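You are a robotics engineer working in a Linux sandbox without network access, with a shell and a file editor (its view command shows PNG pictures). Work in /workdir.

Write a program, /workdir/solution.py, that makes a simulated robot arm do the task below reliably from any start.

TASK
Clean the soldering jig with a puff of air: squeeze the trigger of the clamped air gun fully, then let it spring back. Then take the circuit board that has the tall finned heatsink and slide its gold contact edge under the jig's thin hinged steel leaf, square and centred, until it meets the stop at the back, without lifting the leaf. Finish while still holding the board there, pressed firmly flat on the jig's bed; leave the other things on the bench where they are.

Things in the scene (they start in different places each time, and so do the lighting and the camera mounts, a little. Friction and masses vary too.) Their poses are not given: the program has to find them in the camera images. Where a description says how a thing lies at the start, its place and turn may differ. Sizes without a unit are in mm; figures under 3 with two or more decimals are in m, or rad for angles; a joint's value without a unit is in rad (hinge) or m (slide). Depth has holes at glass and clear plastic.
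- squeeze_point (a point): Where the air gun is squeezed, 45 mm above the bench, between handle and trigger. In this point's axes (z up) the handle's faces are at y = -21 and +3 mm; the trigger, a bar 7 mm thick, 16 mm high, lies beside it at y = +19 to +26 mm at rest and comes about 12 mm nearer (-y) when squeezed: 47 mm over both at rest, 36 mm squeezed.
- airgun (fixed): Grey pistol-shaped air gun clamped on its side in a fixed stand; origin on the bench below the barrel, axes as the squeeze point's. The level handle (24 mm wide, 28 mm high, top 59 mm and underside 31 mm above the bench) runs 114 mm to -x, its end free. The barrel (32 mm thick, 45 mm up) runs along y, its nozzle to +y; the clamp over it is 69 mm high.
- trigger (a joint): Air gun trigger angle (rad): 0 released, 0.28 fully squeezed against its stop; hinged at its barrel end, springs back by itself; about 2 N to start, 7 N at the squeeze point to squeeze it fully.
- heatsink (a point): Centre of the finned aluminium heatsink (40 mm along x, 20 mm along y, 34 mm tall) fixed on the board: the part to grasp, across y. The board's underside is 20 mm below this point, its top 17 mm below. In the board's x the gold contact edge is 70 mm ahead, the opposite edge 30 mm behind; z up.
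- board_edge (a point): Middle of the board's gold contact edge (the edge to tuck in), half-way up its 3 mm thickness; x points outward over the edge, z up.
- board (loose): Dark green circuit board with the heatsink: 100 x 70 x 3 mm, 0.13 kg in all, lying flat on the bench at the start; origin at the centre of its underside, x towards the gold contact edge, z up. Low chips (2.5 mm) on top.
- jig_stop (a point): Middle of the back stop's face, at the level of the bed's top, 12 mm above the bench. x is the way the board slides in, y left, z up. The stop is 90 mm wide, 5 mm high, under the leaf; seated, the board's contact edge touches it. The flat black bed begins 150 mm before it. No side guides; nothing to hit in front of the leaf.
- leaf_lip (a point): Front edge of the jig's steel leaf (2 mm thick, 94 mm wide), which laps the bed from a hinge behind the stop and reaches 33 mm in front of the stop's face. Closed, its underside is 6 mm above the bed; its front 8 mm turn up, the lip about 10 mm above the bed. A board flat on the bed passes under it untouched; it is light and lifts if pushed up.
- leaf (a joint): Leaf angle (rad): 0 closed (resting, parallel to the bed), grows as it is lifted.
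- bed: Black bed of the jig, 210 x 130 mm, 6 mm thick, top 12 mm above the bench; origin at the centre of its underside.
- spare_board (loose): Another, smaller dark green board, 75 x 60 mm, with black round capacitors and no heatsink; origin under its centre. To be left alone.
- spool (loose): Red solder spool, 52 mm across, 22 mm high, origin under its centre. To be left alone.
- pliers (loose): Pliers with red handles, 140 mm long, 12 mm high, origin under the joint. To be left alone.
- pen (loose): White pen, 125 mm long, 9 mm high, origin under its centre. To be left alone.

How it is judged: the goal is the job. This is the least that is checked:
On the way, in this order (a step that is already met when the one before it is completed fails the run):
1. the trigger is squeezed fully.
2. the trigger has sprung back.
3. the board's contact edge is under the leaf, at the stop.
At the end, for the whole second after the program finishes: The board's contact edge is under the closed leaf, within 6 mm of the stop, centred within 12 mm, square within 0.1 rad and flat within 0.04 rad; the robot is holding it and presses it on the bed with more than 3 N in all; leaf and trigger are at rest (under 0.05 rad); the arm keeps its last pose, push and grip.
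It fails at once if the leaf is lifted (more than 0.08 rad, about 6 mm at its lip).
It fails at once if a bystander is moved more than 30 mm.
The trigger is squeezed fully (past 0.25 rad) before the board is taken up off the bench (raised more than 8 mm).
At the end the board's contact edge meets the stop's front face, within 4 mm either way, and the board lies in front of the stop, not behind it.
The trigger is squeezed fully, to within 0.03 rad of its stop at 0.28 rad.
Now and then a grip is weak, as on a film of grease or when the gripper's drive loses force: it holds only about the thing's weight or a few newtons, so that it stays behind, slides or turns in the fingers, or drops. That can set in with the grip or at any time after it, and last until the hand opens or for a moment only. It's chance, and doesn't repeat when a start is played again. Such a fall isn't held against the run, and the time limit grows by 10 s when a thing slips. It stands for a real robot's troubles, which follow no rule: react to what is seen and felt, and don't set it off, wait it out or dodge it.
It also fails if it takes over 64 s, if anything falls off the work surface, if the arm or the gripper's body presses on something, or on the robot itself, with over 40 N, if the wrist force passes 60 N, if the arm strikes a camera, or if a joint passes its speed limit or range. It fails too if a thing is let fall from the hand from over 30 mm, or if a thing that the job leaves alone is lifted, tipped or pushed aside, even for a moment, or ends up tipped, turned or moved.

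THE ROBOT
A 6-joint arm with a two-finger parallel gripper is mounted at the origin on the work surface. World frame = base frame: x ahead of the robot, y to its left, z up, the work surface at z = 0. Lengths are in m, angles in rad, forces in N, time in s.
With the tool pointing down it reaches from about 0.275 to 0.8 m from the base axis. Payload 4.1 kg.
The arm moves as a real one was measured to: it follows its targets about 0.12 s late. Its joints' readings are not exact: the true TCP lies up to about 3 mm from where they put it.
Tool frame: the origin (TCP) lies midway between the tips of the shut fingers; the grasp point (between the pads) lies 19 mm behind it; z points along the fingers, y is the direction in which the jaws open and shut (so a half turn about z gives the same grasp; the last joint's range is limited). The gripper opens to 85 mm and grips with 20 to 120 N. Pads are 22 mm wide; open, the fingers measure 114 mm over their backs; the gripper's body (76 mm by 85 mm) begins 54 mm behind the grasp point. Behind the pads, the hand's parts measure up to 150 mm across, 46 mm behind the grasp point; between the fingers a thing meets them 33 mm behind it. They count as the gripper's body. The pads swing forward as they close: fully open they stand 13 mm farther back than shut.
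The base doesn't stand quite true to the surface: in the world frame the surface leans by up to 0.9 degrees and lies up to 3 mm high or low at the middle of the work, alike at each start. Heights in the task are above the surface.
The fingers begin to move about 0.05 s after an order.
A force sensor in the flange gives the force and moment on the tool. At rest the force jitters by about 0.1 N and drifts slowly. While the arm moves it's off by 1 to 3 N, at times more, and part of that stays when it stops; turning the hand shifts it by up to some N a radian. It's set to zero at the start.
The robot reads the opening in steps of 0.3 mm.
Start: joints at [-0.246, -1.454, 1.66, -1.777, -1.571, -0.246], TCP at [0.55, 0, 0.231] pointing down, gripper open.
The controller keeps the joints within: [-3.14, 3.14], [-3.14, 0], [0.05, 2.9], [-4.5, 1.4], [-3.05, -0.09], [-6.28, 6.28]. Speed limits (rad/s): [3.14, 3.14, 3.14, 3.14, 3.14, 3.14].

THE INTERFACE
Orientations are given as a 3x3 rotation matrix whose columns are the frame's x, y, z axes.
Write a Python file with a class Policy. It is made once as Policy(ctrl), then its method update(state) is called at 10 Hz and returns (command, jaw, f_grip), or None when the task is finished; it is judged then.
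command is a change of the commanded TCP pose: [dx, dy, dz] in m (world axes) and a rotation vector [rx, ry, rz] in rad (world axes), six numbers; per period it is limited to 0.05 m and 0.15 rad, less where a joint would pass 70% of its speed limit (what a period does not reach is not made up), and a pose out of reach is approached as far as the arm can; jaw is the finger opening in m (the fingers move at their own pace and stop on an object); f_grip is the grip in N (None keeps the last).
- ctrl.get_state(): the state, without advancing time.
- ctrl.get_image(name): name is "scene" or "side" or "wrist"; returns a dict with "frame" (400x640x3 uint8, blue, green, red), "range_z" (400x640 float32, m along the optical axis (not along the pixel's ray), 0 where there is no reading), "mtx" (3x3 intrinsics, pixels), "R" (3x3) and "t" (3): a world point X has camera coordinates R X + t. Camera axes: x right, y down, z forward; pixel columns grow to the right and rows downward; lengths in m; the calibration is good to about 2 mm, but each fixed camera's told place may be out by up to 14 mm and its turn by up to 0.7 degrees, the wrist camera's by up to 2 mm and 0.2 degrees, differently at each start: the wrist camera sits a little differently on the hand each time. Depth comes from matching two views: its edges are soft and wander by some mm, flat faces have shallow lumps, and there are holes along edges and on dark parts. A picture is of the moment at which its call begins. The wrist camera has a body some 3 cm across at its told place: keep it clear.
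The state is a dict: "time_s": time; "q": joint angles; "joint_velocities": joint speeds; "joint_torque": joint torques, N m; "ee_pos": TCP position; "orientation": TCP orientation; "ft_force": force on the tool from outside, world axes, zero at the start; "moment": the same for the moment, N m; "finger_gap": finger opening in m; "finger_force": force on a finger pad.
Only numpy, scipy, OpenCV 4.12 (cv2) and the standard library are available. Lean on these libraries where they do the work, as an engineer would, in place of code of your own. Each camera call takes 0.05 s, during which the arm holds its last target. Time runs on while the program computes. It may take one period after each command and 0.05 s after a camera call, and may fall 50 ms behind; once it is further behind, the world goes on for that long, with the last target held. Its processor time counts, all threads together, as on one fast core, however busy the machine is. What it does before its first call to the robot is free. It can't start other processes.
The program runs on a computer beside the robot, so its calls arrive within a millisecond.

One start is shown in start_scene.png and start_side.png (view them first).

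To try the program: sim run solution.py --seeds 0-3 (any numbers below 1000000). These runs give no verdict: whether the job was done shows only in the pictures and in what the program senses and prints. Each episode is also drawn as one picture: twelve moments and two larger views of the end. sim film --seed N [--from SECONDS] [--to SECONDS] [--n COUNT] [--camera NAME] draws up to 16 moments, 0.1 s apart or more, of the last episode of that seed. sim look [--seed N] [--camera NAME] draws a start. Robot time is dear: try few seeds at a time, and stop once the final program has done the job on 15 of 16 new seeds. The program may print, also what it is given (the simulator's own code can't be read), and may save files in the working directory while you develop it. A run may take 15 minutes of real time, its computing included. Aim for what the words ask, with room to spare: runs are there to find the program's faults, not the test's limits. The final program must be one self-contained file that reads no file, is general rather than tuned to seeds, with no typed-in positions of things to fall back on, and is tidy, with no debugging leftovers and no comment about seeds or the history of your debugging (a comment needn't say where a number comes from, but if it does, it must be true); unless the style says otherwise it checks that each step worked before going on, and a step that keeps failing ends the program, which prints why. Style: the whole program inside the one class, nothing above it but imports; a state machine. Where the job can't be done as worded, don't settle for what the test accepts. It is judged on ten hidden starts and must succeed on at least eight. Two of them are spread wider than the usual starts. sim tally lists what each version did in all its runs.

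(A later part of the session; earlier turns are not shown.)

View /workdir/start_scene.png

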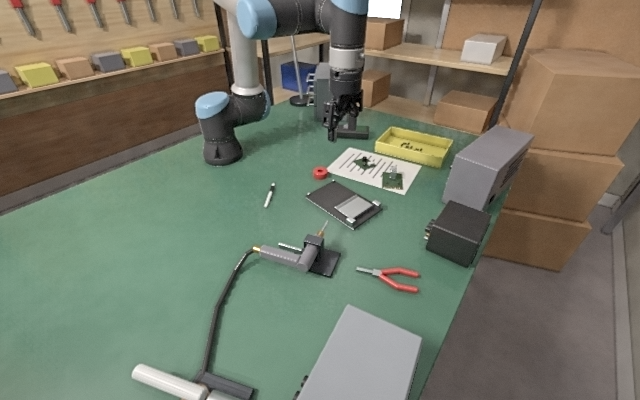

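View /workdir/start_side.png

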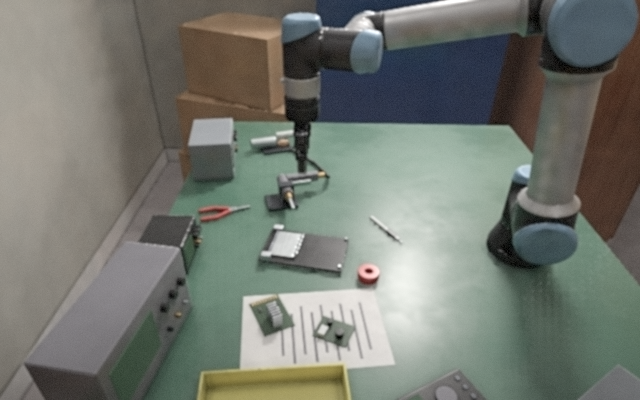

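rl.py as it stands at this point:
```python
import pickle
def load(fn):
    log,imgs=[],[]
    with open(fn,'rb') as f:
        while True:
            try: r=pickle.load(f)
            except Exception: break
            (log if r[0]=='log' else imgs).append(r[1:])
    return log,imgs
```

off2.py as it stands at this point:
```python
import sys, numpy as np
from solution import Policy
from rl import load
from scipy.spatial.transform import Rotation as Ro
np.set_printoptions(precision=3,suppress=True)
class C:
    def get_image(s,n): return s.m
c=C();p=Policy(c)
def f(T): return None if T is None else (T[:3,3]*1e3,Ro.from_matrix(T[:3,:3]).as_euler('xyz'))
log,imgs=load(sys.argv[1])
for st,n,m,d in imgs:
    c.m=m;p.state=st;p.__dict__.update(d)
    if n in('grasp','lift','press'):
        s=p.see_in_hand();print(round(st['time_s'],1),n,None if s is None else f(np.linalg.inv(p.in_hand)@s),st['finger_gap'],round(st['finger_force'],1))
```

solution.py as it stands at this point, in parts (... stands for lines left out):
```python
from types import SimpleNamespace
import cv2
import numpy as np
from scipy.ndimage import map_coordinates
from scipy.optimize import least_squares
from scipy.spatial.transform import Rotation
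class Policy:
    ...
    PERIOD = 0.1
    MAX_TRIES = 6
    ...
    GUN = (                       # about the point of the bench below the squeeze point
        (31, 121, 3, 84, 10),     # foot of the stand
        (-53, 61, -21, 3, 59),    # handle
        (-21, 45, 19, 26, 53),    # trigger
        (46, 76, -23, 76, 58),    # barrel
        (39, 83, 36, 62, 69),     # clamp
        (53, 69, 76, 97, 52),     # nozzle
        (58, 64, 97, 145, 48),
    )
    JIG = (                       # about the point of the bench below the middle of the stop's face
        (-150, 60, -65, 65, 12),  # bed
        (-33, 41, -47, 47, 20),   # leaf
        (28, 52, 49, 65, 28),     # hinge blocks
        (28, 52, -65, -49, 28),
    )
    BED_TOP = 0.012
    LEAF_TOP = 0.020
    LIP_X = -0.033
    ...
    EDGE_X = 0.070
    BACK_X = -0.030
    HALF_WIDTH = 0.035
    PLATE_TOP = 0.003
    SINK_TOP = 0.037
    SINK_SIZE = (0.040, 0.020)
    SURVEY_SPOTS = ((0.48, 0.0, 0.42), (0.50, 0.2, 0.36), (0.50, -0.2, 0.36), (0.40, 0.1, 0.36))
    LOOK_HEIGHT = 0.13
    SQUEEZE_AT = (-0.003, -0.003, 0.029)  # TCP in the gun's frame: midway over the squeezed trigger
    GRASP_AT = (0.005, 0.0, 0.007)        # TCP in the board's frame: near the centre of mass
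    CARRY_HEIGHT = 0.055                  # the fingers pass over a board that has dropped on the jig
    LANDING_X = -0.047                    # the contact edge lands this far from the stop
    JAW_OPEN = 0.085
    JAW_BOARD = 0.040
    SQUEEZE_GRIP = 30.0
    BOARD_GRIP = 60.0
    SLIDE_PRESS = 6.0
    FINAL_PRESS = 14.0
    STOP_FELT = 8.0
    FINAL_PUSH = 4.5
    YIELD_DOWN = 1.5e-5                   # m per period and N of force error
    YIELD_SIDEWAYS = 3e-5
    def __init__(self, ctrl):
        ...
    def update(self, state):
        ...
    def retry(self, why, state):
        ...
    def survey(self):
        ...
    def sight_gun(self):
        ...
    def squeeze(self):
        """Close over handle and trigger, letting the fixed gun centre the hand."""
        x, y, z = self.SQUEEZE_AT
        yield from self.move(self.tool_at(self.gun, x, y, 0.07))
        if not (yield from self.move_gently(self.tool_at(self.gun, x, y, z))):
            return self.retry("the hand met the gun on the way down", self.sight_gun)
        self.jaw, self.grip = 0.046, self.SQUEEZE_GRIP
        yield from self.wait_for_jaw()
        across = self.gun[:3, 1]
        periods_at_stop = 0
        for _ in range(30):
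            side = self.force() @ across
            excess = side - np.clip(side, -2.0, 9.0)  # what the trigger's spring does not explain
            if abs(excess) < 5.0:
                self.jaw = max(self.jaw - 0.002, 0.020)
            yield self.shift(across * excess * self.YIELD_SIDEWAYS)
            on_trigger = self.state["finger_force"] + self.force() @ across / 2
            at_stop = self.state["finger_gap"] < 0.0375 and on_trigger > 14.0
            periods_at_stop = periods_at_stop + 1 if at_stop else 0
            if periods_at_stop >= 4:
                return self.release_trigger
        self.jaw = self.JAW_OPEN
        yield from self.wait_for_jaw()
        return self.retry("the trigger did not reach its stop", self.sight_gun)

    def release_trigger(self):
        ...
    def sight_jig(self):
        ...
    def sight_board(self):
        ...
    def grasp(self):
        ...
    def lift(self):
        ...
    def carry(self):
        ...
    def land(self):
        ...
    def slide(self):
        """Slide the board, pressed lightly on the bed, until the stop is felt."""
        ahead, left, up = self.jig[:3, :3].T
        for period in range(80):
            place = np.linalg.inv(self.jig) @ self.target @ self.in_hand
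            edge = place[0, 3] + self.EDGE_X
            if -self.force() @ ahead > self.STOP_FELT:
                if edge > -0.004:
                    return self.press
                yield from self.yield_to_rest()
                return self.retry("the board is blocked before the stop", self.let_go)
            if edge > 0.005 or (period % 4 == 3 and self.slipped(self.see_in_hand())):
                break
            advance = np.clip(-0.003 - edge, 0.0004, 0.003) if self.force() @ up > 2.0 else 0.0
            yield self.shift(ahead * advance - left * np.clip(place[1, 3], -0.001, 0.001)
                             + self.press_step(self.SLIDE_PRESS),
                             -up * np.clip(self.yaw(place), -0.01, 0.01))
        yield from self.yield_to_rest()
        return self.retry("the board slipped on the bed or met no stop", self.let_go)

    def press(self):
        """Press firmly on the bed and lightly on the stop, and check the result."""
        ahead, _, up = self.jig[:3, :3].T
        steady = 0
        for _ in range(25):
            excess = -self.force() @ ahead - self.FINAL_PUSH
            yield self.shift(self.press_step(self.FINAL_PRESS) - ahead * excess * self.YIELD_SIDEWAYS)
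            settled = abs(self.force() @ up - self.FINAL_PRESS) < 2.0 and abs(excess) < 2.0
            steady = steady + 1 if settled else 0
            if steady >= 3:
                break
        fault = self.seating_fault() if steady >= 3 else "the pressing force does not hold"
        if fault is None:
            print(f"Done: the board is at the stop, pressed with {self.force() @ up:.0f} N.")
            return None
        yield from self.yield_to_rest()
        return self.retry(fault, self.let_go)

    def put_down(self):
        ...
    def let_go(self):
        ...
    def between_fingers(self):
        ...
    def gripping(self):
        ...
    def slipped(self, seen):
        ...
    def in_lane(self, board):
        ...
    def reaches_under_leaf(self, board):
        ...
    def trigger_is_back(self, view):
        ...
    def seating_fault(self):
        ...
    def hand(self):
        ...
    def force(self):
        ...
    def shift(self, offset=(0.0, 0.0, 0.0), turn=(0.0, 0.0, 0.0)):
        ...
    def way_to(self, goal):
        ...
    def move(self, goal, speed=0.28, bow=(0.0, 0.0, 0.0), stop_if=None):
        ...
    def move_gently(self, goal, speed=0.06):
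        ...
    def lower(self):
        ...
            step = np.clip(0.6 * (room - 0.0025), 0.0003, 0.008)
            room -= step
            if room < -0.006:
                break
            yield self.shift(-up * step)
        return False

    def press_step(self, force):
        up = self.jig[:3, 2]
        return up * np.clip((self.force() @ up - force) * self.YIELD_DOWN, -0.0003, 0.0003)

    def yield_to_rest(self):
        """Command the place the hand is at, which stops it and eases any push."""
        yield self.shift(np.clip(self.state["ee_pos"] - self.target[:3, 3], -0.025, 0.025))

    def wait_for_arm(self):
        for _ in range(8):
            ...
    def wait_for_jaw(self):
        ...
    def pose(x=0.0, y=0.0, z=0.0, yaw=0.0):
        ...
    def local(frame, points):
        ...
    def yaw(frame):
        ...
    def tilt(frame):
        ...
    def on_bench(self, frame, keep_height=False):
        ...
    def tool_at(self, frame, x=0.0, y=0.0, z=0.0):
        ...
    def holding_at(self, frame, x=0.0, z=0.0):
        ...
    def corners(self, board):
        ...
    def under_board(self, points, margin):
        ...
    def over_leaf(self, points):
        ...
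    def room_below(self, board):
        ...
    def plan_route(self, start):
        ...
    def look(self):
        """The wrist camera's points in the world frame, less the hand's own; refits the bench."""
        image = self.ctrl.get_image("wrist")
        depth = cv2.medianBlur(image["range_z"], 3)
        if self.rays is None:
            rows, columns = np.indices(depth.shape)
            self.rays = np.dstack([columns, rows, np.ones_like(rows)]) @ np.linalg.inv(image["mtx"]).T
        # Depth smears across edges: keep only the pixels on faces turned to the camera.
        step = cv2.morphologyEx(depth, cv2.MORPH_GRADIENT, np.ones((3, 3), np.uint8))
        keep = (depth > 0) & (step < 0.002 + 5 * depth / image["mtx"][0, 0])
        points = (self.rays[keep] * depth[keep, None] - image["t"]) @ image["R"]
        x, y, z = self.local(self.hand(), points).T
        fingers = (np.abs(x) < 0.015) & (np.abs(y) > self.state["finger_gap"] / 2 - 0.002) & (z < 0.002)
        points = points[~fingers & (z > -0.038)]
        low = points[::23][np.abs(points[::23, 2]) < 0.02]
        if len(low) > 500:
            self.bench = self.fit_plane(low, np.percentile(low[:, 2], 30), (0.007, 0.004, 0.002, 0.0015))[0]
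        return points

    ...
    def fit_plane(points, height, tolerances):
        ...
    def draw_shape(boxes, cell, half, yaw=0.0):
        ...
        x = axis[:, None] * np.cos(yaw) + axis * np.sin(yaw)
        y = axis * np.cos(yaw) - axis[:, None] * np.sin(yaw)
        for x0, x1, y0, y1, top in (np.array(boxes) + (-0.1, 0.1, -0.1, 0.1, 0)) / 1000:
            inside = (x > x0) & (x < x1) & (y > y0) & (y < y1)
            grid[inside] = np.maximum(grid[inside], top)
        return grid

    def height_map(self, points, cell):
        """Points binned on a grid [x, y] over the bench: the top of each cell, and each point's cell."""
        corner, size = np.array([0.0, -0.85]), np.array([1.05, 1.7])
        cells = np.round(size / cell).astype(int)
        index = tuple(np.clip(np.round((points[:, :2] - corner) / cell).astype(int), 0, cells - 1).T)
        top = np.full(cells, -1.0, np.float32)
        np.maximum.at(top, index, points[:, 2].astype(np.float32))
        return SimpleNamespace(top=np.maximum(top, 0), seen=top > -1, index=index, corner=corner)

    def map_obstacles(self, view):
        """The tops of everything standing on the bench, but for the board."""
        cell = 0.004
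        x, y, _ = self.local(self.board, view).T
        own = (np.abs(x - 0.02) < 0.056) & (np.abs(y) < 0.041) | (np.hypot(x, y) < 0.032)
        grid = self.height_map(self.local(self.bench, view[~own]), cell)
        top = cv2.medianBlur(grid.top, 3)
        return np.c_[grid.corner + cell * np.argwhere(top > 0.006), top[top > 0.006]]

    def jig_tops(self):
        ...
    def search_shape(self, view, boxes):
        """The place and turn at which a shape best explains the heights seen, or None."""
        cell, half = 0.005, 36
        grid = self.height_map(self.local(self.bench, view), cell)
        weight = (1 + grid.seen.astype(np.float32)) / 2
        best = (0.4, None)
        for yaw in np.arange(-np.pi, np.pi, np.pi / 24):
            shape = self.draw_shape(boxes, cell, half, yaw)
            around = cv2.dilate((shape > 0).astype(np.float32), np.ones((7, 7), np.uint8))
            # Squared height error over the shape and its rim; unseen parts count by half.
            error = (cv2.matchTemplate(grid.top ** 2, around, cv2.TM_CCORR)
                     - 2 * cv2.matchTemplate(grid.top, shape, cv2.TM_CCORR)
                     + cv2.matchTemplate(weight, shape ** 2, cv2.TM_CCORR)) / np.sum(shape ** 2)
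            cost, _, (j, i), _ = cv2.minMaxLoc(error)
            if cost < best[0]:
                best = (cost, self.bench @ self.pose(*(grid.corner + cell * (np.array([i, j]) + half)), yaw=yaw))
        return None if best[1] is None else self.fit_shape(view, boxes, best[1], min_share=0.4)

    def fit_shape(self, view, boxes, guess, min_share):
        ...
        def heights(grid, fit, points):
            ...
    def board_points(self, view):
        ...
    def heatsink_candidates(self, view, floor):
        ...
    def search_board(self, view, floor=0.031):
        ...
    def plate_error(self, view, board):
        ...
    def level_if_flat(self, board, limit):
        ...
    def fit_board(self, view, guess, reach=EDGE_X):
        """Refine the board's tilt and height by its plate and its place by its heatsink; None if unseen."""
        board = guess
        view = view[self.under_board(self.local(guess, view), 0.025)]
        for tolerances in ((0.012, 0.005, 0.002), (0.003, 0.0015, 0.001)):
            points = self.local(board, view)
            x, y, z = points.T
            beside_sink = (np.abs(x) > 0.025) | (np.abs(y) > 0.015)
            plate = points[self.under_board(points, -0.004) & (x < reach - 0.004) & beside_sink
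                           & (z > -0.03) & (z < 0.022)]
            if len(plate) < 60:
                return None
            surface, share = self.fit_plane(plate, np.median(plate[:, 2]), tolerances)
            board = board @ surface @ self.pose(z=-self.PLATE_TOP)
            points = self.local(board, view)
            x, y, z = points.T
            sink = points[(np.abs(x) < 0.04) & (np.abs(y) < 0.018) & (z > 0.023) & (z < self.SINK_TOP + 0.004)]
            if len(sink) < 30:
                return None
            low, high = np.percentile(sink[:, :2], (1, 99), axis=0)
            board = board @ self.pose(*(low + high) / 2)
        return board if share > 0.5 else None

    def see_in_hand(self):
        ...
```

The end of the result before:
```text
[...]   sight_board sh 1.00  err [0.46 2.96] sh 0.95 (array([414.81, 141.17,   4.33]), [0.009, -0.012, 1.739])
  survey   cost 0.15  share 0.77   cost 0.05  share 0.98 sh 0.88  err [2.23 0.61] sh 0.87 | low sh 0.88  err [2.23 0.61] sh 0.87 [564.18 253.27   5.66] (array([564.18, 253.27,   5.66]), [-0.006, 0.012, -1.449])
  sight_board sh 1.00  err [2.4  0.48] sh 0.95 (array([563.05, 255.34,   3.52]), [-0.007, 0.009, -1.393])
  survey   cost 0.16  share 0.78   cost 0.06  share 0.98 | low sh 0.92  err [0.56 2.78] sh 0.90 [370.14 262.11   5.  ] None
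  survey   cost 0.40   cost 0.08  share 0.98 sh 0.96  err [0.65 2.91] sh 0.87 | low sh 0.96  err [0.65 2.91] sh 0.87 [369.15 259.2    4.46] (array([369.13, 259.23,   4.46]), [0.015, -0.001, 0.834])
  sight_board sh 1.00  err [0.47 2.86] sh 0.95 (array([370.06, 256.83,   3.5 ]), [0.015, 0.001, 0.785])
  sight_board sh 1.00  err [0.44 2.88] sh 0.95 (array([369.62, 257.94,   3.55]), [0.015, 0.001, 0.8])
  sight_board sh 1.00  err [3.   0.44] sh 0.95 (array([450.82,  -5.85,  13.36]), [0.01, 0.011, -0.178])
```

```bash
cd /workdir; python3 - <<'E'
s=open('solution.py').read()
def rep(a,b,n=1):
    global s
    assert s.count(a)==n,a
    s=s.replace(a,b)
rep("""        ahead, left, up = self.jig[:3, :3].T
        for period in range(80):
            place = np.linalg.inv(self.jig) @ self.target @ self.in_hand
            edge = place[0, 3] + self.EDGE_X
""","""        ahead, _, up = self.jig[:3, :3].T
        for period in range(80):
            edge = self.commanded_place()[0, 3] + self.EDGE_X
""")
rep("""            yield self.shift(ahead * advance - left * np.clip(place[1, 3], -0.001, 0.001)
                             + self.press_step(self.SLIDE_PRESS),
                             -up * np.clip(self.yaw(place), -0.01, 0.01))
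""","""            yield self.step_on_bed(advance, self.SLIDE_PRESS)
""")
rep("""        for _ in range(25):
            excess = -self.force() @ ahead - self.FINAL_PUSH
            yield self.shift(self.press_step(self.FINAL_PRESS) - ahead * excess * self.YIELD_SIDEWAYS)
""","""        for _ in range(30):
            excess = -self.force() @ ahead - self.FINAL_PUSH
            yield self.step_on_bed(-excess * self.YIELD_SIDEWAYS, self.FINAL_PRESS)
""")
rep("""            if steady >= 3:
                break
""","""            if steady >= 3 or not self.gripping():
                break
""")
a=s.index("    def press_step("); b=s.index("    def yield_to_rest(")
s=s[:a]+'''    def commanded_place(self):
        """Where the held board is commanded to be, in the jig's frame."""
        return np.linalg.inv(self.jig) @ self.target @ self.in_hand

    def step_on_bed(self, advance, press):
        """One period's command: advance, steer square and central, and keep up a pressing force."""
        ahead, left, up = self.jig[:3, :3].T
        place = self.commanded_place()
        rise = np.clip((self.force() @ up - press) * self.YIELD_DOWN, -0.0003, 0.0003)
        return self.shift(ahead * advance - left * np.clip(place[1, 3], -0.001, 0.001) + up * rise,
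                          -up * np.clip(self.yaw(place), -0.01, 0.01))

'''+s[b:]
s=s.replace("yield_to_rest","halt")
rep("""            self.bench = self.fit_plane(""","""            self.bench = self.fit_plane(""")
rep("""        return board if share > 0.5 else None""","""        return board if share > 0.5 else None""")
open('solution.py','w').write(s)
E
sed -n 1,440p solution.py; awk 'length>120' solution.py
```

```text
from types import SimpleNamespace

import cv2
import numpy as np
from scipy.ndimage import map_coordinates
from scipy.optimize import least_squares
from scipy.spatial.transform import Rotation


class Policy:
    """Puff the air gun, then seat the heatsink board under the jig's leaf.

    A state machine: each state is a generator that yields one arm command per
    period and returns the next state, or None to finish.

        survey > sight_gun > squeeze > release_trigger > sight_jig > sight_board
        > grasp > lift > carry > land > slide > press

    After a slip: put_down > let_go > sight_board. Things are found by their shape
    in the wrist camera's depth. Poses are 4x4 matrices in the world frame.
    """

    PERIOD = 0.1
    MAX_TRIES = 6

    # Shapes seen from above, as boxes (x0, x1, y0, y1, top) in mm.
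    GUN = (                       # about the point of the bench below the squeeze point
        (31, 121, 3, 84, 10),     # foot of the stand
        (-53, 61, -21, 3, 59),    # handle
        (-21, 45, 19, 26, 53),    # trigger
        (46, 76, -23, 76, 58),    # barrel
        (39, 83, 36, 62, 69),     # clamp
        (53, 69, 76, 97, 52),     # nozzle
        (58, 64, 97, 145, 48),
    )
    JIG = (                       # about the point of the bench below the middle of the stop's face
        (-150, 60, -65, 65, 12),  # bed
        (-33, 41, -47, 47, 20),   # leaf
        (28, 52, 49, 65, 28),     # hinge blocks
        (28, 52, -65, -49, 28),
    )
    BED_TOP = 0.012
    LEAF_TOP = 0.020
    LIP_X = -0.033

    # The board's frame is on its underside, below the heatsink's centre.
    EDGE_X = 0.070
    BACK_X = -0.030
    HALF_WIDTH = 0.035
    PLATE_TOP = 0.003
    SINK_TOP = 0.037
    SINK_SIZE = (0.040, 0.020)

    SURVEY_SPOTS = ((0.48, 0.0, 0.42), (0.50, 0.2, 0.36), (0.50, -0.2, 0.36), (0.40, 0.1, 0.36))
    LOOK_HEIGHT = 0.13
    SQUEEZE_AT = (-0.003, -0.003, 0.029)  # TCP in the gun's frame: midway over the squeezed trigger
    GRASP_AT = (0.005, 0.0, 0.007)        # TCP in the board's frame: near the centre of mass
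    CARRY_HEIGHT = 0.055                  # the fingers pass over a board that has dropped on the jig
    LANDING_X = -0.047                    # the contact edge lands this far from the stop

    JAW_OPEN = 0.085
    JAW_BOARD = 0.040
    SQUEEZE_GRIP = 30.0
    BOARD_GRIP = 60.0
    SLIDE_PRESS = 6.0
    FINAL_PRESS = 14.0
    STOP_FELT = 8.0
    FINAL_PUSH = 4.5
    YIELD_DOWN = 1.5e-5                   # m per period and N of force error
    YIELD_SIDEWAYS = 3e-5

    def __init__(self, ctrl):
        self.ctrl = ctrl
        self.state = None
        self.target = None                # the commanded TCP pose
        self.jaw = self.JAW_OPEN
        self.grip = self.SQUEEZE_GRIP
        self.force_zero = np.zeros(3)
        self.rays = None
        self.bench = self.gun = self.jig = self.board = None
        self.in_hand = None               # the board's pose in the tool frame
        self.obstacles = None             # (x, y, height) of what stands on the bench
        self.route = None
        self.puffed = False
        self.failures = {}
        self.running = self.survey()

    def update(self, state):
        self.state = state
        if self.target is None:
            self.target = self.hand()
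        while self.running is not None:
            try:
                return next(self.running), self.jaw, self.grip
            except StopIteration as finished:
                self.running = finished.value() if finished.value else None
        return None

    def retry(self, why, state):
        """The state to recover in, or None once the same thing has failed too often."""
        self.failures[why] = self.failures.get(why, 0) + 1
        if self.failures[why] >= self.MAX_TRIES:
            print(f"Giving up: {why} ({self.MAX_TRIES} times).")
            return None
        print(f"{self.state['time_s']:.1f} s: {why}; trying again.")
        return state

    # ------------------------------------------------------------------ states

    def survey(self):
        """From high above, find roughly whichever of gun, jig and board is not known."""
        for spot in self.SURVEY_SPOTS:
            yield from self.move(self.tool_at(self.pose(*spot)))
            view = self.look()
            if self.gun is None:
                self.gun = self.search_shape(view, self.GUN)
            if self.jig is None:
                self.jig = self.search_shape(view, self.JIG)
            if self.board is None:
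                self.board = self.search_board(view)
                if self.board is None:  # seen along their slots, the fins look lower than they are
                    self.board = self.search_board(view, floor=0.0245)
                if self.board is not None:
                    self.obstacles = self.map_obstacles(view)
            missing = [name for name in ("gun", "jig", "board") if getattr(self, name) is None]
            if not missing:
                return self.sight_jig if self.puffed else self.sight_gun
        print("Giving up: could not find the " + " or the ".join(missing) + ".")
        return None

    def sight_gun(self):
        self.jaw = self.JAW_OPEN
        yield from self.move(self.tool_at(self.gun, z=self.LOOK_HEIGHT))
        view = self.look()
        self.gun = self.fit_shape(view, self.GUN, self.gun, min_share=0.8)
        if self.gun is None:
            self.gun = self.search_shape(view, self.GUN)
            return self.retry("the gun is not where it was seen", self.survey)
        return self.squeeze

    def squeeze(self):
        """Close over handle and trigger, letting the fixed gun centre the hand."""
        x, y, z = self.SQUEEZE_AT
        yield from self.move(self.tool_at(self.gun, x, y, 0.07))
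        if not (yield from self.move_gently(self.tool_at(self.gun, x, y, z))):
            return self.retry("the hand met the gun on the way down", self.sight_gun)
        self.jaw, self.grip = 0.046, self.SQUEEZE_GRIP
        yield from self.wait_for_jaw()
        across = self.gun[:3, 1]
        periods_at_stop = 0
        for _ in range(30):
            side = self.force() @ across
            excess = side - np.clip(side, -2.0, 9.0)  # what the trigger's spring does not explain
            if abs(excess) < 5.0:
                self.jaw = max(self.jaw - 0.002, 0.020)
            yield self.shift(across * excess * self.YIELD_SIDEWAYS)
            on_trigger = self.state["finger_force"] + self.force() @ across / 2
            at_stop = self.state["finger_gap"] < 0.0375 and on_trigger > 14.0
            periods_at_stop = periods_at_stop + 1 if at_stop else 0
            if periods_at_stop >= 4:
                return self.release_trigger
        self.jaw = self.JAW_OPEN
        yield from self.wait_for_jaw()
        return self.retry("the trigger did not reach its stop", self.sight_gun)

    def release_trigger(self):
        self.jaw = self.JAW_OPEN
        yield from self.wait_for_jaw()
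        yield from self.move(self.tool_at(self.gun, z=self.LOOK_HEIGHT))
        if not self.trigger_is_back(self.look()):
            return self.retry("the trigger has not sprung back", self.sight_gun)
        self.puffed = True
        return self.sight_jig

    def sight_jig(self):
        yield from self.move(self.tool_at(self.jig, x=-0.05, z=self.LOOK_HEIGHT))
        view = self.look()
        self.jig = self.fit_shape(view, self.JIG, self.jig, min_share=0.5)
        if self.jig is None:
            self.jig = self.search_shape(view, self.JIG)
            return self.retry("the jig is not where it was seen", self.survey)
        self.obstacles = np.r_[self.obstacles, self.jig_tops()]
        return self.sight_board

    def sight_board(self):
        """Measure the board from straight above it, moving over it first if need be."""
        self.jaw = self.JAW_OPEN
        for _ in range(3):
            above = self.on_bench(self.board)
            yield from self.move(self.tool_at(above, z=self.LOOK_HEIGHT))
            self.board = self.search_board(self.look())
            if self.board is None:
                return self.retry("the board is not where it was expected", self.survey)
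            offset = np.linalg.inv(above) @ self.board
            if np.hypot(*offset[:2, 3]) < 0.03 and abs(self.yaw(offset)) < 0.5:
                return self.grasp
        return self.retry("the board's pose does not settle", self.sight_board)

    def grasp(self):
        x, y, z = self.GRASP_AT
        self.jaw = self.JAW_BOARD
        yield from self.move(self.tool_at(self.board, x, y, 0.05))
        if not (yield from self.move_gently(self.tool_at(self.board, x, y, z))):
            return self.retry("the hand met something on the way to the heatsink", self.let_go)
        self.force_zero = self.state["ft_force"]
        self.jaw, self.grip = 0.0, self.BOARD_GRIP
        yield from self.wait_for_jaw()
        # The jaws square the heatsink; where it sits between them is measured.
        self.in_hand = np.linalg.inv(self.tool_at(np.eye(4), x, y, z))
        seen = self.see_in_hand()
        if seen is None or not self.gripping():
            return self.retry("the heatsink is not firmly between the fingers", self.let_go)
        self.in_hand[:3, 3] = seen[:3, 3]
        if not self.in_lane(self.hand() @ self.in_hand):
            return self.lift
        if not (yield from self.lower()):
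            return self.retry("the board cannot be pressed on the bed", self.let_go)
        return self.slide

    def lift(self):
        """Raise the board to carrying height, first drawing it out if it lies under the leaf."""
        if self.reaches_under_leaf(self.target @ self.in_hand):
            corners = self.local(self.jig, self.corners(self.target @ self.in_hand))
            goal = self.target.copy()
            goal[:3, 3] -= self.jig[:3, 0] * (corners[:, 0].max() - self.LIP_X + 0.004)
            if not (yield from self.move_gently(goal, speed=0.025)) or self.slipped(self.see_in_hand()):
                return self.retry("the board does not come out from under the leaf", self.let_go)
        start = self.on_bench(self.target @ self.in_hand)
        self.route = self.plan_route(start)
        raised = yield from self.move(self.holding_at(start, z=self.route.height), speed=0.06,
                                      stop_if=lambda: not self.gripping())
        if not raised or self.slipped(self.see_in_hand()):
            return self.retry("the board slipped on lifting", self.put_down)
        return self.carry

    def carry(self):
        """Take the board over the bed; stop early only if it drops or strikes something."""
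        self.force_zero = self.state["ft_force"]
        goal = self.holding_at(self.jig, x=self.LANDING_X - self.EDGE_X, z=self.route.height)
        if not (yield from self.move(goal, speed=0.12, bow=self.route.bow,
                                     stop_if=lambda: not self.between_fingers() or self.force()[2] > 8.0)):
            return self.retry("the board slipped on the way", self.put_down)
        return self.land

    def land(self):
        self.force_zero = self.state["ft_force"]
        touched = yield from self.lower()
        if not touched or self.slipped(self.see_in_hand()):
            return self.retry("the board slipped over the bed", self.let_go)
        if not self.in_lane(self.hand() @ self.in_hand):
            return self.retry("the board did not land flat on the bed", self.let_go)
        return self.slide

    def slide(self):
        """Slide the board, pressed lightly on the bed, until the stop is felt."""
        ahead, _, up = self.jig[:3, :3].T
        for period in range(80):
            edge = self.commanded_place()[0, 3] + self.EDGE_X
            if -self.force() @ ahead > self.STOP_FELT:
                if edge > -0.004:
                    return self.press
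                yield from self.halt()
                return self.retry("the board is blocked before the stop", self.let_go)
            if edge > 0.005 or (period % 4 == 3 and self.slipped(self.see_in_hand())):
                break
            advance = np.clip(-0.003 - edge, 0.0004, 0.003) if self.force() @ up > 2.0 else 0.0
            yield self.step_on_bed(advance, self.SLIDE_PRESS)
        yield from self.halt()
        return self.retry("the board slipped on the bed or met no stop", self.let_go)

    def press(self):
        """Press firmly on the bed and lightly on the stop, and check the result."""
        ahead, _, up = self.jig[:3, :3].T
        steady = 0
        for _ in range(30):
            excess = -self.force() @ ahead - self.FINAL_PUSH
            yield self.step_on_bed(-excess * self.YIELD_SIDEWAYS, self.FINAL_PRESS)
            settled = abs(self.force() @ up - self.FINAL_PRESS) < 2.0 and abs(excess) < 2.0
            steady = steady + 1 if settled else 0
            if steady >= 3 or not self.gripping():
                break
        fault = self.seating_fault() if steady >= 3 else "the pressing force does not hold"
        if fault is None:
            print(f"Done: the board is at the stop, pressed with {self.force() @ up:.0f} N.")
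            return None
        yield from self.halt()
        return self.retry(fault, self.let_go)

    def put_down(self):
        """Lower a slipping board on to whatever is below it."""
        yield from self.wait_for_arm()
        self.force_zero = self.state["ft_force"]
        yield from self.lower()
        return self.let_go

    def let_go(self):
        """Open and back straight off, to look at the board afresh."""
        self.board = self.hand() @ np.linalg.inv(self.tool_at(np.eye(4), *self.GRASP_AT))
        self.jaw = self.JAW_BOARD
        yield from self.wait_for_jaw()
        yield from self.move(self.target @ self.pose(z=-0.06), speed=0.15)
        return self.sight_board

    # ------------------------------------------------------------------ checks

    def between_fingers(self):
        return abs(self.state["finger_gap"] - self.SINK_SIZE[1]) < 0.004

    def gripping(self):
        return self.between_fingers() and self.state["finger_force"] > self.BOARD_GRIP / 2

    def slipped(self, seen):
        """Whether the grip has gone or the board, as seen in the tool frame, has moved in it."""
        if seen is None or not self.gripping():
            return True
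        change = np.linalg.inv(self.in_hand) @ seen
        return np.linalg.norm(change[:3, 3]) > 0.0025 or self.tilt(change) > 0.03

    def in_lane(self, board):
        """Whether the board lies flat on the bed, in line with the stop."""
        place = np.linalg.inv(self.jig) @ board
        return (self.LANDING_X - 0.015 < place[0, 3] + self.EDGE_X < 0.004 and abs(place[1, 3]) < 0.006
                and abs(place[2, 3] - self.BED_TOP) < 0.0035
                and abs(self.yaw(place)) < 0.07 and self.tilt(place) < 0.03)

    def reaches_under_leaf(self, board):
        x, y = np.meshgrid(np.linspace(self.BACK_X, self.EDGE_X, 21),
                           np.linspace(-self.HALF_WIDTH, self.HALF_WIDTH, 15))
        underside = np.c_[x.ravel(), y.ravel(), np.zeros(x.size)] @ board[:3, :3].T + board[:3, 3]
        points = self.local(self.jig, underside)
        return np.any(self.over_leaf(points) & (np.abs(points[:, 2] - self.BED_TOP - 0.001) < 0.005))

    def trigger_is_back(self, view):
        x, y, z = self.local(self.gun, view).T
        bar = y[(np.abs(x + 0.008) < 0.008) & (y > 0.007) & (y < 0.034) & (np.abs(z - 0.051) < 0.006)]
        return len(bar) > 10 and np.median(bar) > 0.020

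    def seating_fault(self):
        """What the camera finds wrong with the seated board, or None."""
        view = self.look()
        board = self.fit_board(self.board_points(view), self.hand() @ self.in_hand)
        if board is None or self.slipped(np.linalg.inv(self.hand()) @ board):
            return "the board slipped under the press"
        if not self.in_lane(board) or abs(self.local(self.jig, board[:3, 3])[0] + self.EDGE_X) > 0.003:
            return "the board is not seated at the stop"
        x, y, z = self.local(self.jig, view).T
        leaf = z[(np.abs(x + 0.015) < 0.008) & (np.abs(y) < 0.04)]
        if len(leaf) and np.median(leaf) > self.LEAF_TOP + 0.003:
            return "the leaf is not closed"
        return None

    # ------------------------------------------------------------------ motion

    def hand(self):
        hand = np.eye(4)
        hand[:3, :3], hand[:3, 3] = self.state["orientation"], self.state["ee_pos"]
        return hand

    def force(self):
        return self.state["ft_force"] - self.force_zero

    def shift(self, offset=(0.0, 0.0, 0.0), turn=(0.0, 0.0, 0.0)):
        """One period's command, also booked into the commanded pose."""
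        self.target[:3, 3] += offset
        self.target[:3, :3] = Rotation.from_rotvec(turn).as_matrix() @ self.target[:3, :3]
        return np.r_[offset, turn]

    def way_to(self, goal):
        """Offset and turn from the commanded pose to a goal, the long way if that unwinds the wrist."""
        turn = Rotation.from_matrix(goal[:3, :3] @ self.target[:3, :3].T).as_rotvec()
        angle = np.linalg.norm(turn)
        if angle > 1.5 and abs(self.state["q"][5] - turn[2]) > 4.5:
            turn *= 1 - 2 * np.pi / angle
        return goal[:3, 3] - self.target[:3, 3], turn

    def move(self, goal, speed=0.28, bow=(0.0, 0.0, 0.0), stop_if=None):
        """Move through free space to a pose, `bow` off the straight line half-way; False if stopped."""
        for _ in range(3):
            offset, turn = self.way_to(goal)
            length = np.hypot(np.linalg.norm(offset), 2.5 * np.linalg.norm(bow))
            duration = max(np.hypot(length / speed, np.linalg.norm(turn) / 0.95), 0.3)
            phase = np.linspace(0, 1, int(np.ceil(duration / self.PERIOD)) + 1)
            done = phase ** 2 * (3 - 2 * phase)
            steps = np.r_[np.diff(np.c_[done, 4 * done * (1 - done)], axis=0), np.zeros((2, 2))]
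            for along, aside in steps:
                yield self.shift(offset * along + np.asarray(bow) * aside, turn * along)
                if stop_if and stop_if():
                    yield from self.halt()
                    return False
            yield from self.wait_for_arm()
            miss = np.linalg.inv(self.target) @ self.hand()
            if np.linalg.norm(miss[:3, 3]) < 0.0015 and Rotation.from_matrix(miss[:3, :3]).magnitude() < 0.006:
                break
            self.target, bow = self.hand(), np.zeros(3)  # the controller cut a command short
        return True

    def move_gently(self, goal, speed=0.06):
        """Move slowly to a pose; False if something was felt on the way."""
        self.force_zero = self.state["ft_force"]
        return (yield from self.move(goal, speed, stop_if=lambda: np.linalg.norm(self.force()) > 10.0))

    def lower(self):
        """Lower the held board until it touches down; False if it is lost or nothing is felt."""
        up = self.bench[:3, 2]
        room = np.inf
        for _ in range(100):
            if not self.between_fingers():
                return False
            if self.force() @ up > (3.0 if room < 0.005 else 8.0):
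                return True
            if room > 0.003:
                seen = self.see_in_hand()
                if seen is None:  # then it hangs no lower than from the fingertips
                    seen = self.in_hand @ self.pose(z=-0.03)
                room = max(self.room_below(self.target @ seen), 0.0)
            step = np.clip(0.6 * (room - 0.0025), 0.0003, 0.008)
            room -= step
            if room < -0.006:
                break
            yield self.shift(-up * step)
        return False

    def commanded_place(self):
        """Where the held board is commanded to be, in the jig's frame."""
        return np.linalg.inv(self.jig) @ self.target @ self.in_hand

    def step_on_bed(self, advance, press):
        """One period's command: advance, steer square and central, and keep up a pressing force."""
        ahead, left, up = self.jig[:3, :3].T
        place = self.commanded_place()
        rise = np.clip((self.force() @ up - press) * self.YIELD_DOWN, -0.0003, 0.0003)
        return self.shift(ahead * advance - left * np.clip(place[1, 3], -0.001, 0.001) + up * rise,
                          -up * np.clip(self.yaw(place), -0.01, 0.01))

    def halt(self):
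        """Command the place the hand is at, which stops it and eases any push."""
        yield self.shift(np.clip(self.state["ee_pos"] - self.target[:3, 3], -0.025, 0.025))

    def wait_for_arm(self):
        for _ in range(8):
```

```bash
cd /workdir; python3 - <<'E'
s=open('solution.py').read()
def rep(a,b,n=1):
    global s
    assert s.count(a)==n,a
    s=s.replace(a,b)
rep("""            if not self.between_fingers():
                return False
""","""            if self.state["finger_gap"] < self.SINK_SIZE[1] / 2:
                return False
""")
rep("TCP in the board's frame: near the centre of mass","TCP in the board's frame: a little towards the plate's middle")
rep("    SQUEEZE_GRIP = 30.0\n","    SQUEEZE_GRIP = 30.0                   # forces in N\n")
open('solution.py','w').write(s)
E
sim run solution.py --seeds 1000-1007
```

```text
seed 1000: ran (29.9 s, 0.4 s of it while the program computed)
  peaks (forces smoothed over 0.04 s; joint_speed as a share of its limit): {'wrist_N': 20.86, 'joint_speed': 0.33}
  printed:
    Done: the board is at the stop, pressed with 13 N.
seed 1001: stopped at 64.00 s: out of time (64.0 s, 0.38 s of it while the program computed)
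  peaks (forces smoothed over 0.04 s; joint_speed as a share of its limit): {'wrist_N': 10.6, 'joint_speed': 0.48}
  printed:
    27.3 s: the board slipped over the bed; trying again.
    45.8 s: the board slipped over the bed; trying again.
seed 1002: ran (25.77 s, 0.53 s of it while the program computed)
  peaks (forces smoothed over 0.04 s; joint_speed as a share of its limit): {'wrist_N': 19.16, 'joint_speed': 0.33}
  printed:
    Done: the board is at the stop, pressed with 12 N.
seed 1003: ran (25.24 s, 0.24 s of it while the program computed)
  peaks (forces smoothed over 0.04 s; joint_speed as a share of its limit): {'wrist_N': 20.11, 'joint_speed': 0.28}
  printed:
    Done: the board is at the stop, pressed with 12 N.
seed 1004: ran (28.53 s, 0.33 s of it while the program computed)
  peaks (forces smoothed over 0.04 s; joint_speed as a share of its limit): {'wrist_N': 20.0, 'joint_speed': 0.33}
  printed:
    Done: the board is at the stop, pressed with 13 N.
seed 1005: ran (26.68 s, 0.28 s of it while the program computed)
  peaks (forces smoothed over 0.04 s; joint_speed as a share of its limit): {'wrist_N': 20.19, 'joint_speed': 0.47}
  printed:
    Done: the board is at the stop, pressed with 12 N.
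seed 1006: ran (26.33 s, 0.33 s of it while the program computed)
  peaks (forces smoothed over 0.04 s; joint_speed as a share of its limit): {'wrist_N': 20.04, 'joint_speed': 0.42}
  printed:
    Done: the board is at the stop, pressed with 12 N.
seed 1007: ran (33.64 s, 0.29 s of it while the program computed)
  peaks (forces smoothed over 0.04 s; joint_speed as a share of its limit): {'wrist_N': 18.62, 'joint_speed': 0.48}
  printed:
    Done: the board is at the stop, pressed with 13 N.
seed 1000 drawn, picture: /workdir/pics/film_27_1000.png
seed 1001 drawn, picture: /workdir/pics/film_27_1001.png
seed 1002 drawn, picture: /workdir/pics/film_27_1002.png
seed 1003 drawn, picture: /workdir/pics/film_27_1003.png
seed 1004 drawn, picture: /workdir/pics/film_27_1004.png
seed 1005 drawn, picture: /workdir/pics/film_27_1005.png
seed 1006 drawn, picture: /workdir/pics/film_27_1006.png
seed 1007 drawn, picture: /workdir/pics/film_27_1007.png
8 run
```

View /workdir/pics/film_27_1001.png

```bash
cd /workdir; sim film --seed 1001 --from 13 --to 32 --n 16 --camera wrist
```

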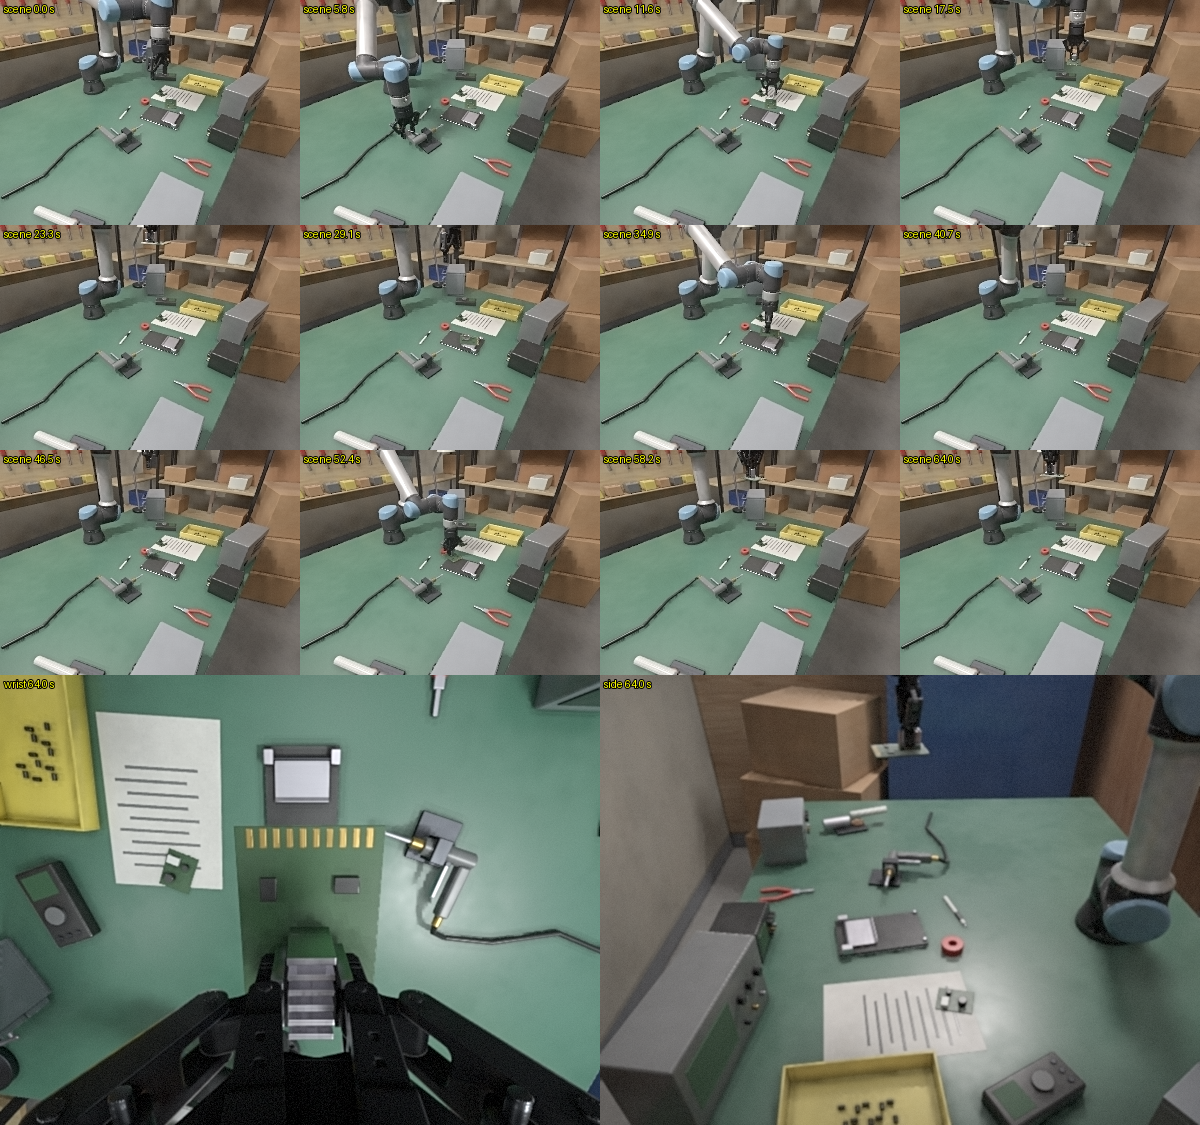

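```text
picture: /workdir/pics/part_4_1001.png
```

```bash
cd /workdir; cat solution.py devtail.py > dev.py; cat >> dev.py <<'E'
    def hook(s,out):
        return None if s.running.__name__!='survey' else out
E
mkdir -p old; sim run dev.py --seeds 1001 | grep run_; cat > off5.py <<'E'
import sys,glob,numpy as np
from rl import load
from solution import Policy
np.set_printoptions(precision=1,suppress=True)
class C:
    def get_image(s,n): return s.m
for fn in sorted(glob.glob('data/run_*')):
    c=C();p=Policy(c);log,imgs=load(fn)
    st,n,m,d=imgs[0];c.m=m;p.state=st;v=p.look()
    q=p.local(p.hand(),v[v[:,2]>0.25]);q=q[np.abs(q[:,:2]).max(1)<.15]*1e3
    p.board=p.search_board(v,.0245);o=p.map_obstacles(v);k=(o[:,0]>.3)&(o[:,0]<.7)&(abs(o[:,1])<.35)
    print(fn,len(q),(q.min(0),q.max(0)) if len(q) else '', 'tallest',o[k,2].max().round(3))
E
python3 off5.py
```

```text
    /workdir/data/run_15955088579_22628.pkl
data/run_15545700657_26767.pkl 10 (array([  1.6, -40.5, -36.8]), array([  9.3, -40.4, -15.1])) tallest 0.07
data/run_15545703476_26764.pkl 0  tallest 0.047
data/run_15545816571_26766.pkl 0  tallest 0.07
data/run_15545945005_26765.pkl 0  tallest 0.046
data/run_15579961138_31565.pkl 0  tallest 0.07
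data/run_15581563209_31666.pkl 0  tallest 0.07
data/run_15955088579_22628.pkl 28 (array([ -5.5, -40.5, -37.3]), array([  5.4, -40.4, -22.8])) tallest 0.451
```

```bash
cd /workdir; python3 - <<'E'
s=open('solution.py').read()
def rep(a,b,n=1):
    global s
    assert s.count(a)==n,a
    s=s.replace(a,b)
rep('self.state["finger_gap"] / 2 - 0.002)','self.state["finger_gap"] / 2 - 0.004)')
rep("self.height_map(self.local(self.bench, view[~own]), cell)","self.height_map(self.below_hand(view[~own]), cell)")
rep("self.height_map(self.local(self.bench, view), cell)","self.height_map(self.below_hand(view), cell)")
rep("    def height_map(self",'''    def below_hand(self, view):
        """The points too low to be part of the hand, in the bench's frame."""
        return self.local(self.bench, view[view[:, 2] < self.state["ee_pos"][2] - 0.04])

    def height_map(self''')
a=s.index("    def lower(self):"); b=s.index("    def commanded_place(")
s=s[:a]+'''    def lower(self):
        """Lower the held board until it touches down; False if it is lost or is down but not felt."""
        up = self.bench[:3, 2]
        room = np.inf
        while self.state["finger_gap"] > self.SINK_SIZE[1] / 2:
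            if self.force() @ up > (3.0 if room < 0.005 else 8.0):
                return True
            if room > 0.003:
                seen = self.see_in_hand()
                if seen is None:  # then it hangs no lower than from the fingertips
                    seen = self.in_hand @ self.pose(z=-0.03)
                room = max(self.room_below(self.target @ seen), 0.0)
            height = self.local(self.bench, self.corners(self.target @ seen))[:, 2].min()
            if room < -0.006 and height < 0.015:
                break
            step = np.clip(0.6 * (room - 0.0025), 0.0003, 0.008)
            room -= step
            yield self.shift(-up * step)
        return False

'''+s[b:]
open('solution.py','w').write(s)
E
python3 off5.py; python3 off2.py data/run_15581563209_31666.pkl; python3 off3.py data/run_1554* data/run_1557* data/run_1558* | grep -E "survey|press" | cut -c1-120
```

```text
data/run_15545700657_26767.pkl 0  tallest 0.07
data/run_15545703476_26764.pkl 0  tallest 0.047
data/run_15545816571_26766.pkl 0  tallest 0.07
data/run_15545945005_26765.pkl 0  tallest 0.046
data/run_15579961138_31565.pkl 0  tallest 0.07
data/run_15581563209_31666.pkl 0  tallest 0.07
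data/run_15955088579_22628.pkl 0  tallest 0.07
15.1 grasp (array([ 0.918,  0.752, -0.254]), array([ 0.001, -0.   , -0.   ])) 0.019275 60.8
22.4 grasp (array([ 0.244,  0.735, -0.255]), array([0.001, 0.001, 0.   ])) 0.019275 60.6
23.7 lift (array([ 0.032,  0.118, -0.02 ]), array([ 0., -0., -0.])) 0.019275 60.1
33.1 grasp (array([ 0.469,  0.558, -0.269]), array([-0.   , -0.002, -0.   ])) 0.019275 60.4
33.1 grasp (array([0.109, 0.097, 0.049]), array([-0.001, -0.   ,  0.   ])) 0.019275 60.4
37.3 press (array([0.042, 0.173, 0.088]), array([-0.   ,  0.001,  0.   ])) 0.019275 61.6
  survey   cost 0.17  share 0.67   cost 0.07  share 0.98 sh 0.94  err [2.55 0.64] sh 0.89 | low sh 0.95  err [2.56 0.65]
  press sh 0.99 (array([ 0.4 , -0.33, 12.61]), [0.001, -0.004, -0.0])
  survey   cost 0.22  share 0.69   cost 0.04  share 0.98 sh 0.95  err [2.12 0.66] sh 0.91 | low sh 0.95  err [2.12 0.66]
  press sh 0.99 (array([ 1.13,  0.09, 11.81]), [-0.001, -0.001, -0.0])
  survey   cost 0.13  share 0.86   cost 0.07  share 0.98 sh 0.88  err [2.65 0.63] sh 0.84 | low sh 0.87  err [2.68 0.63]
  press sh 0.99 (array([-0.26, -0.34, 12.42]), [-0.001, 0.002, 0.0])
  survey   cost 0.16  share 0.70   cost 0.06  share 0.99 sh 0.97  err [0.72 2.94] sh 0.85 | low sh 0.97  err [0.71 2.94]
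  press sh 0.99 (array([ 0.67,  0.22, 11.96]), [0.0, -0.003, 0.0])
  survey   cost 0.15  share 0.77   cost 0.05  share 0.98 sh 0.88  err [2.23 0.61] sh 0.87 | low sh 0.88  err [2.23 0.61]
  press sh 0.99 (array([ 0.61, -0.24, 11.62]), [0.001, -0.003, -0.0])
  survey   cost 0.16  share 0.78   cost 0.06  share 0.98 | low sh 0.92  err [0.56 2.78] sh 0.90 [370.14 262.11   5.  ] N
  survey   cost 0.40   cost 0.08  share 0.98 sh 0.96  err [0.65 2.91] sh 0.87 | low sh 0.96  err [0.65 2.91] sh 0.87 [36
  press sh 0.99 (array([ 0.77,  0.03, 11.86]), [-0.001, -0.001, 0.0])
```

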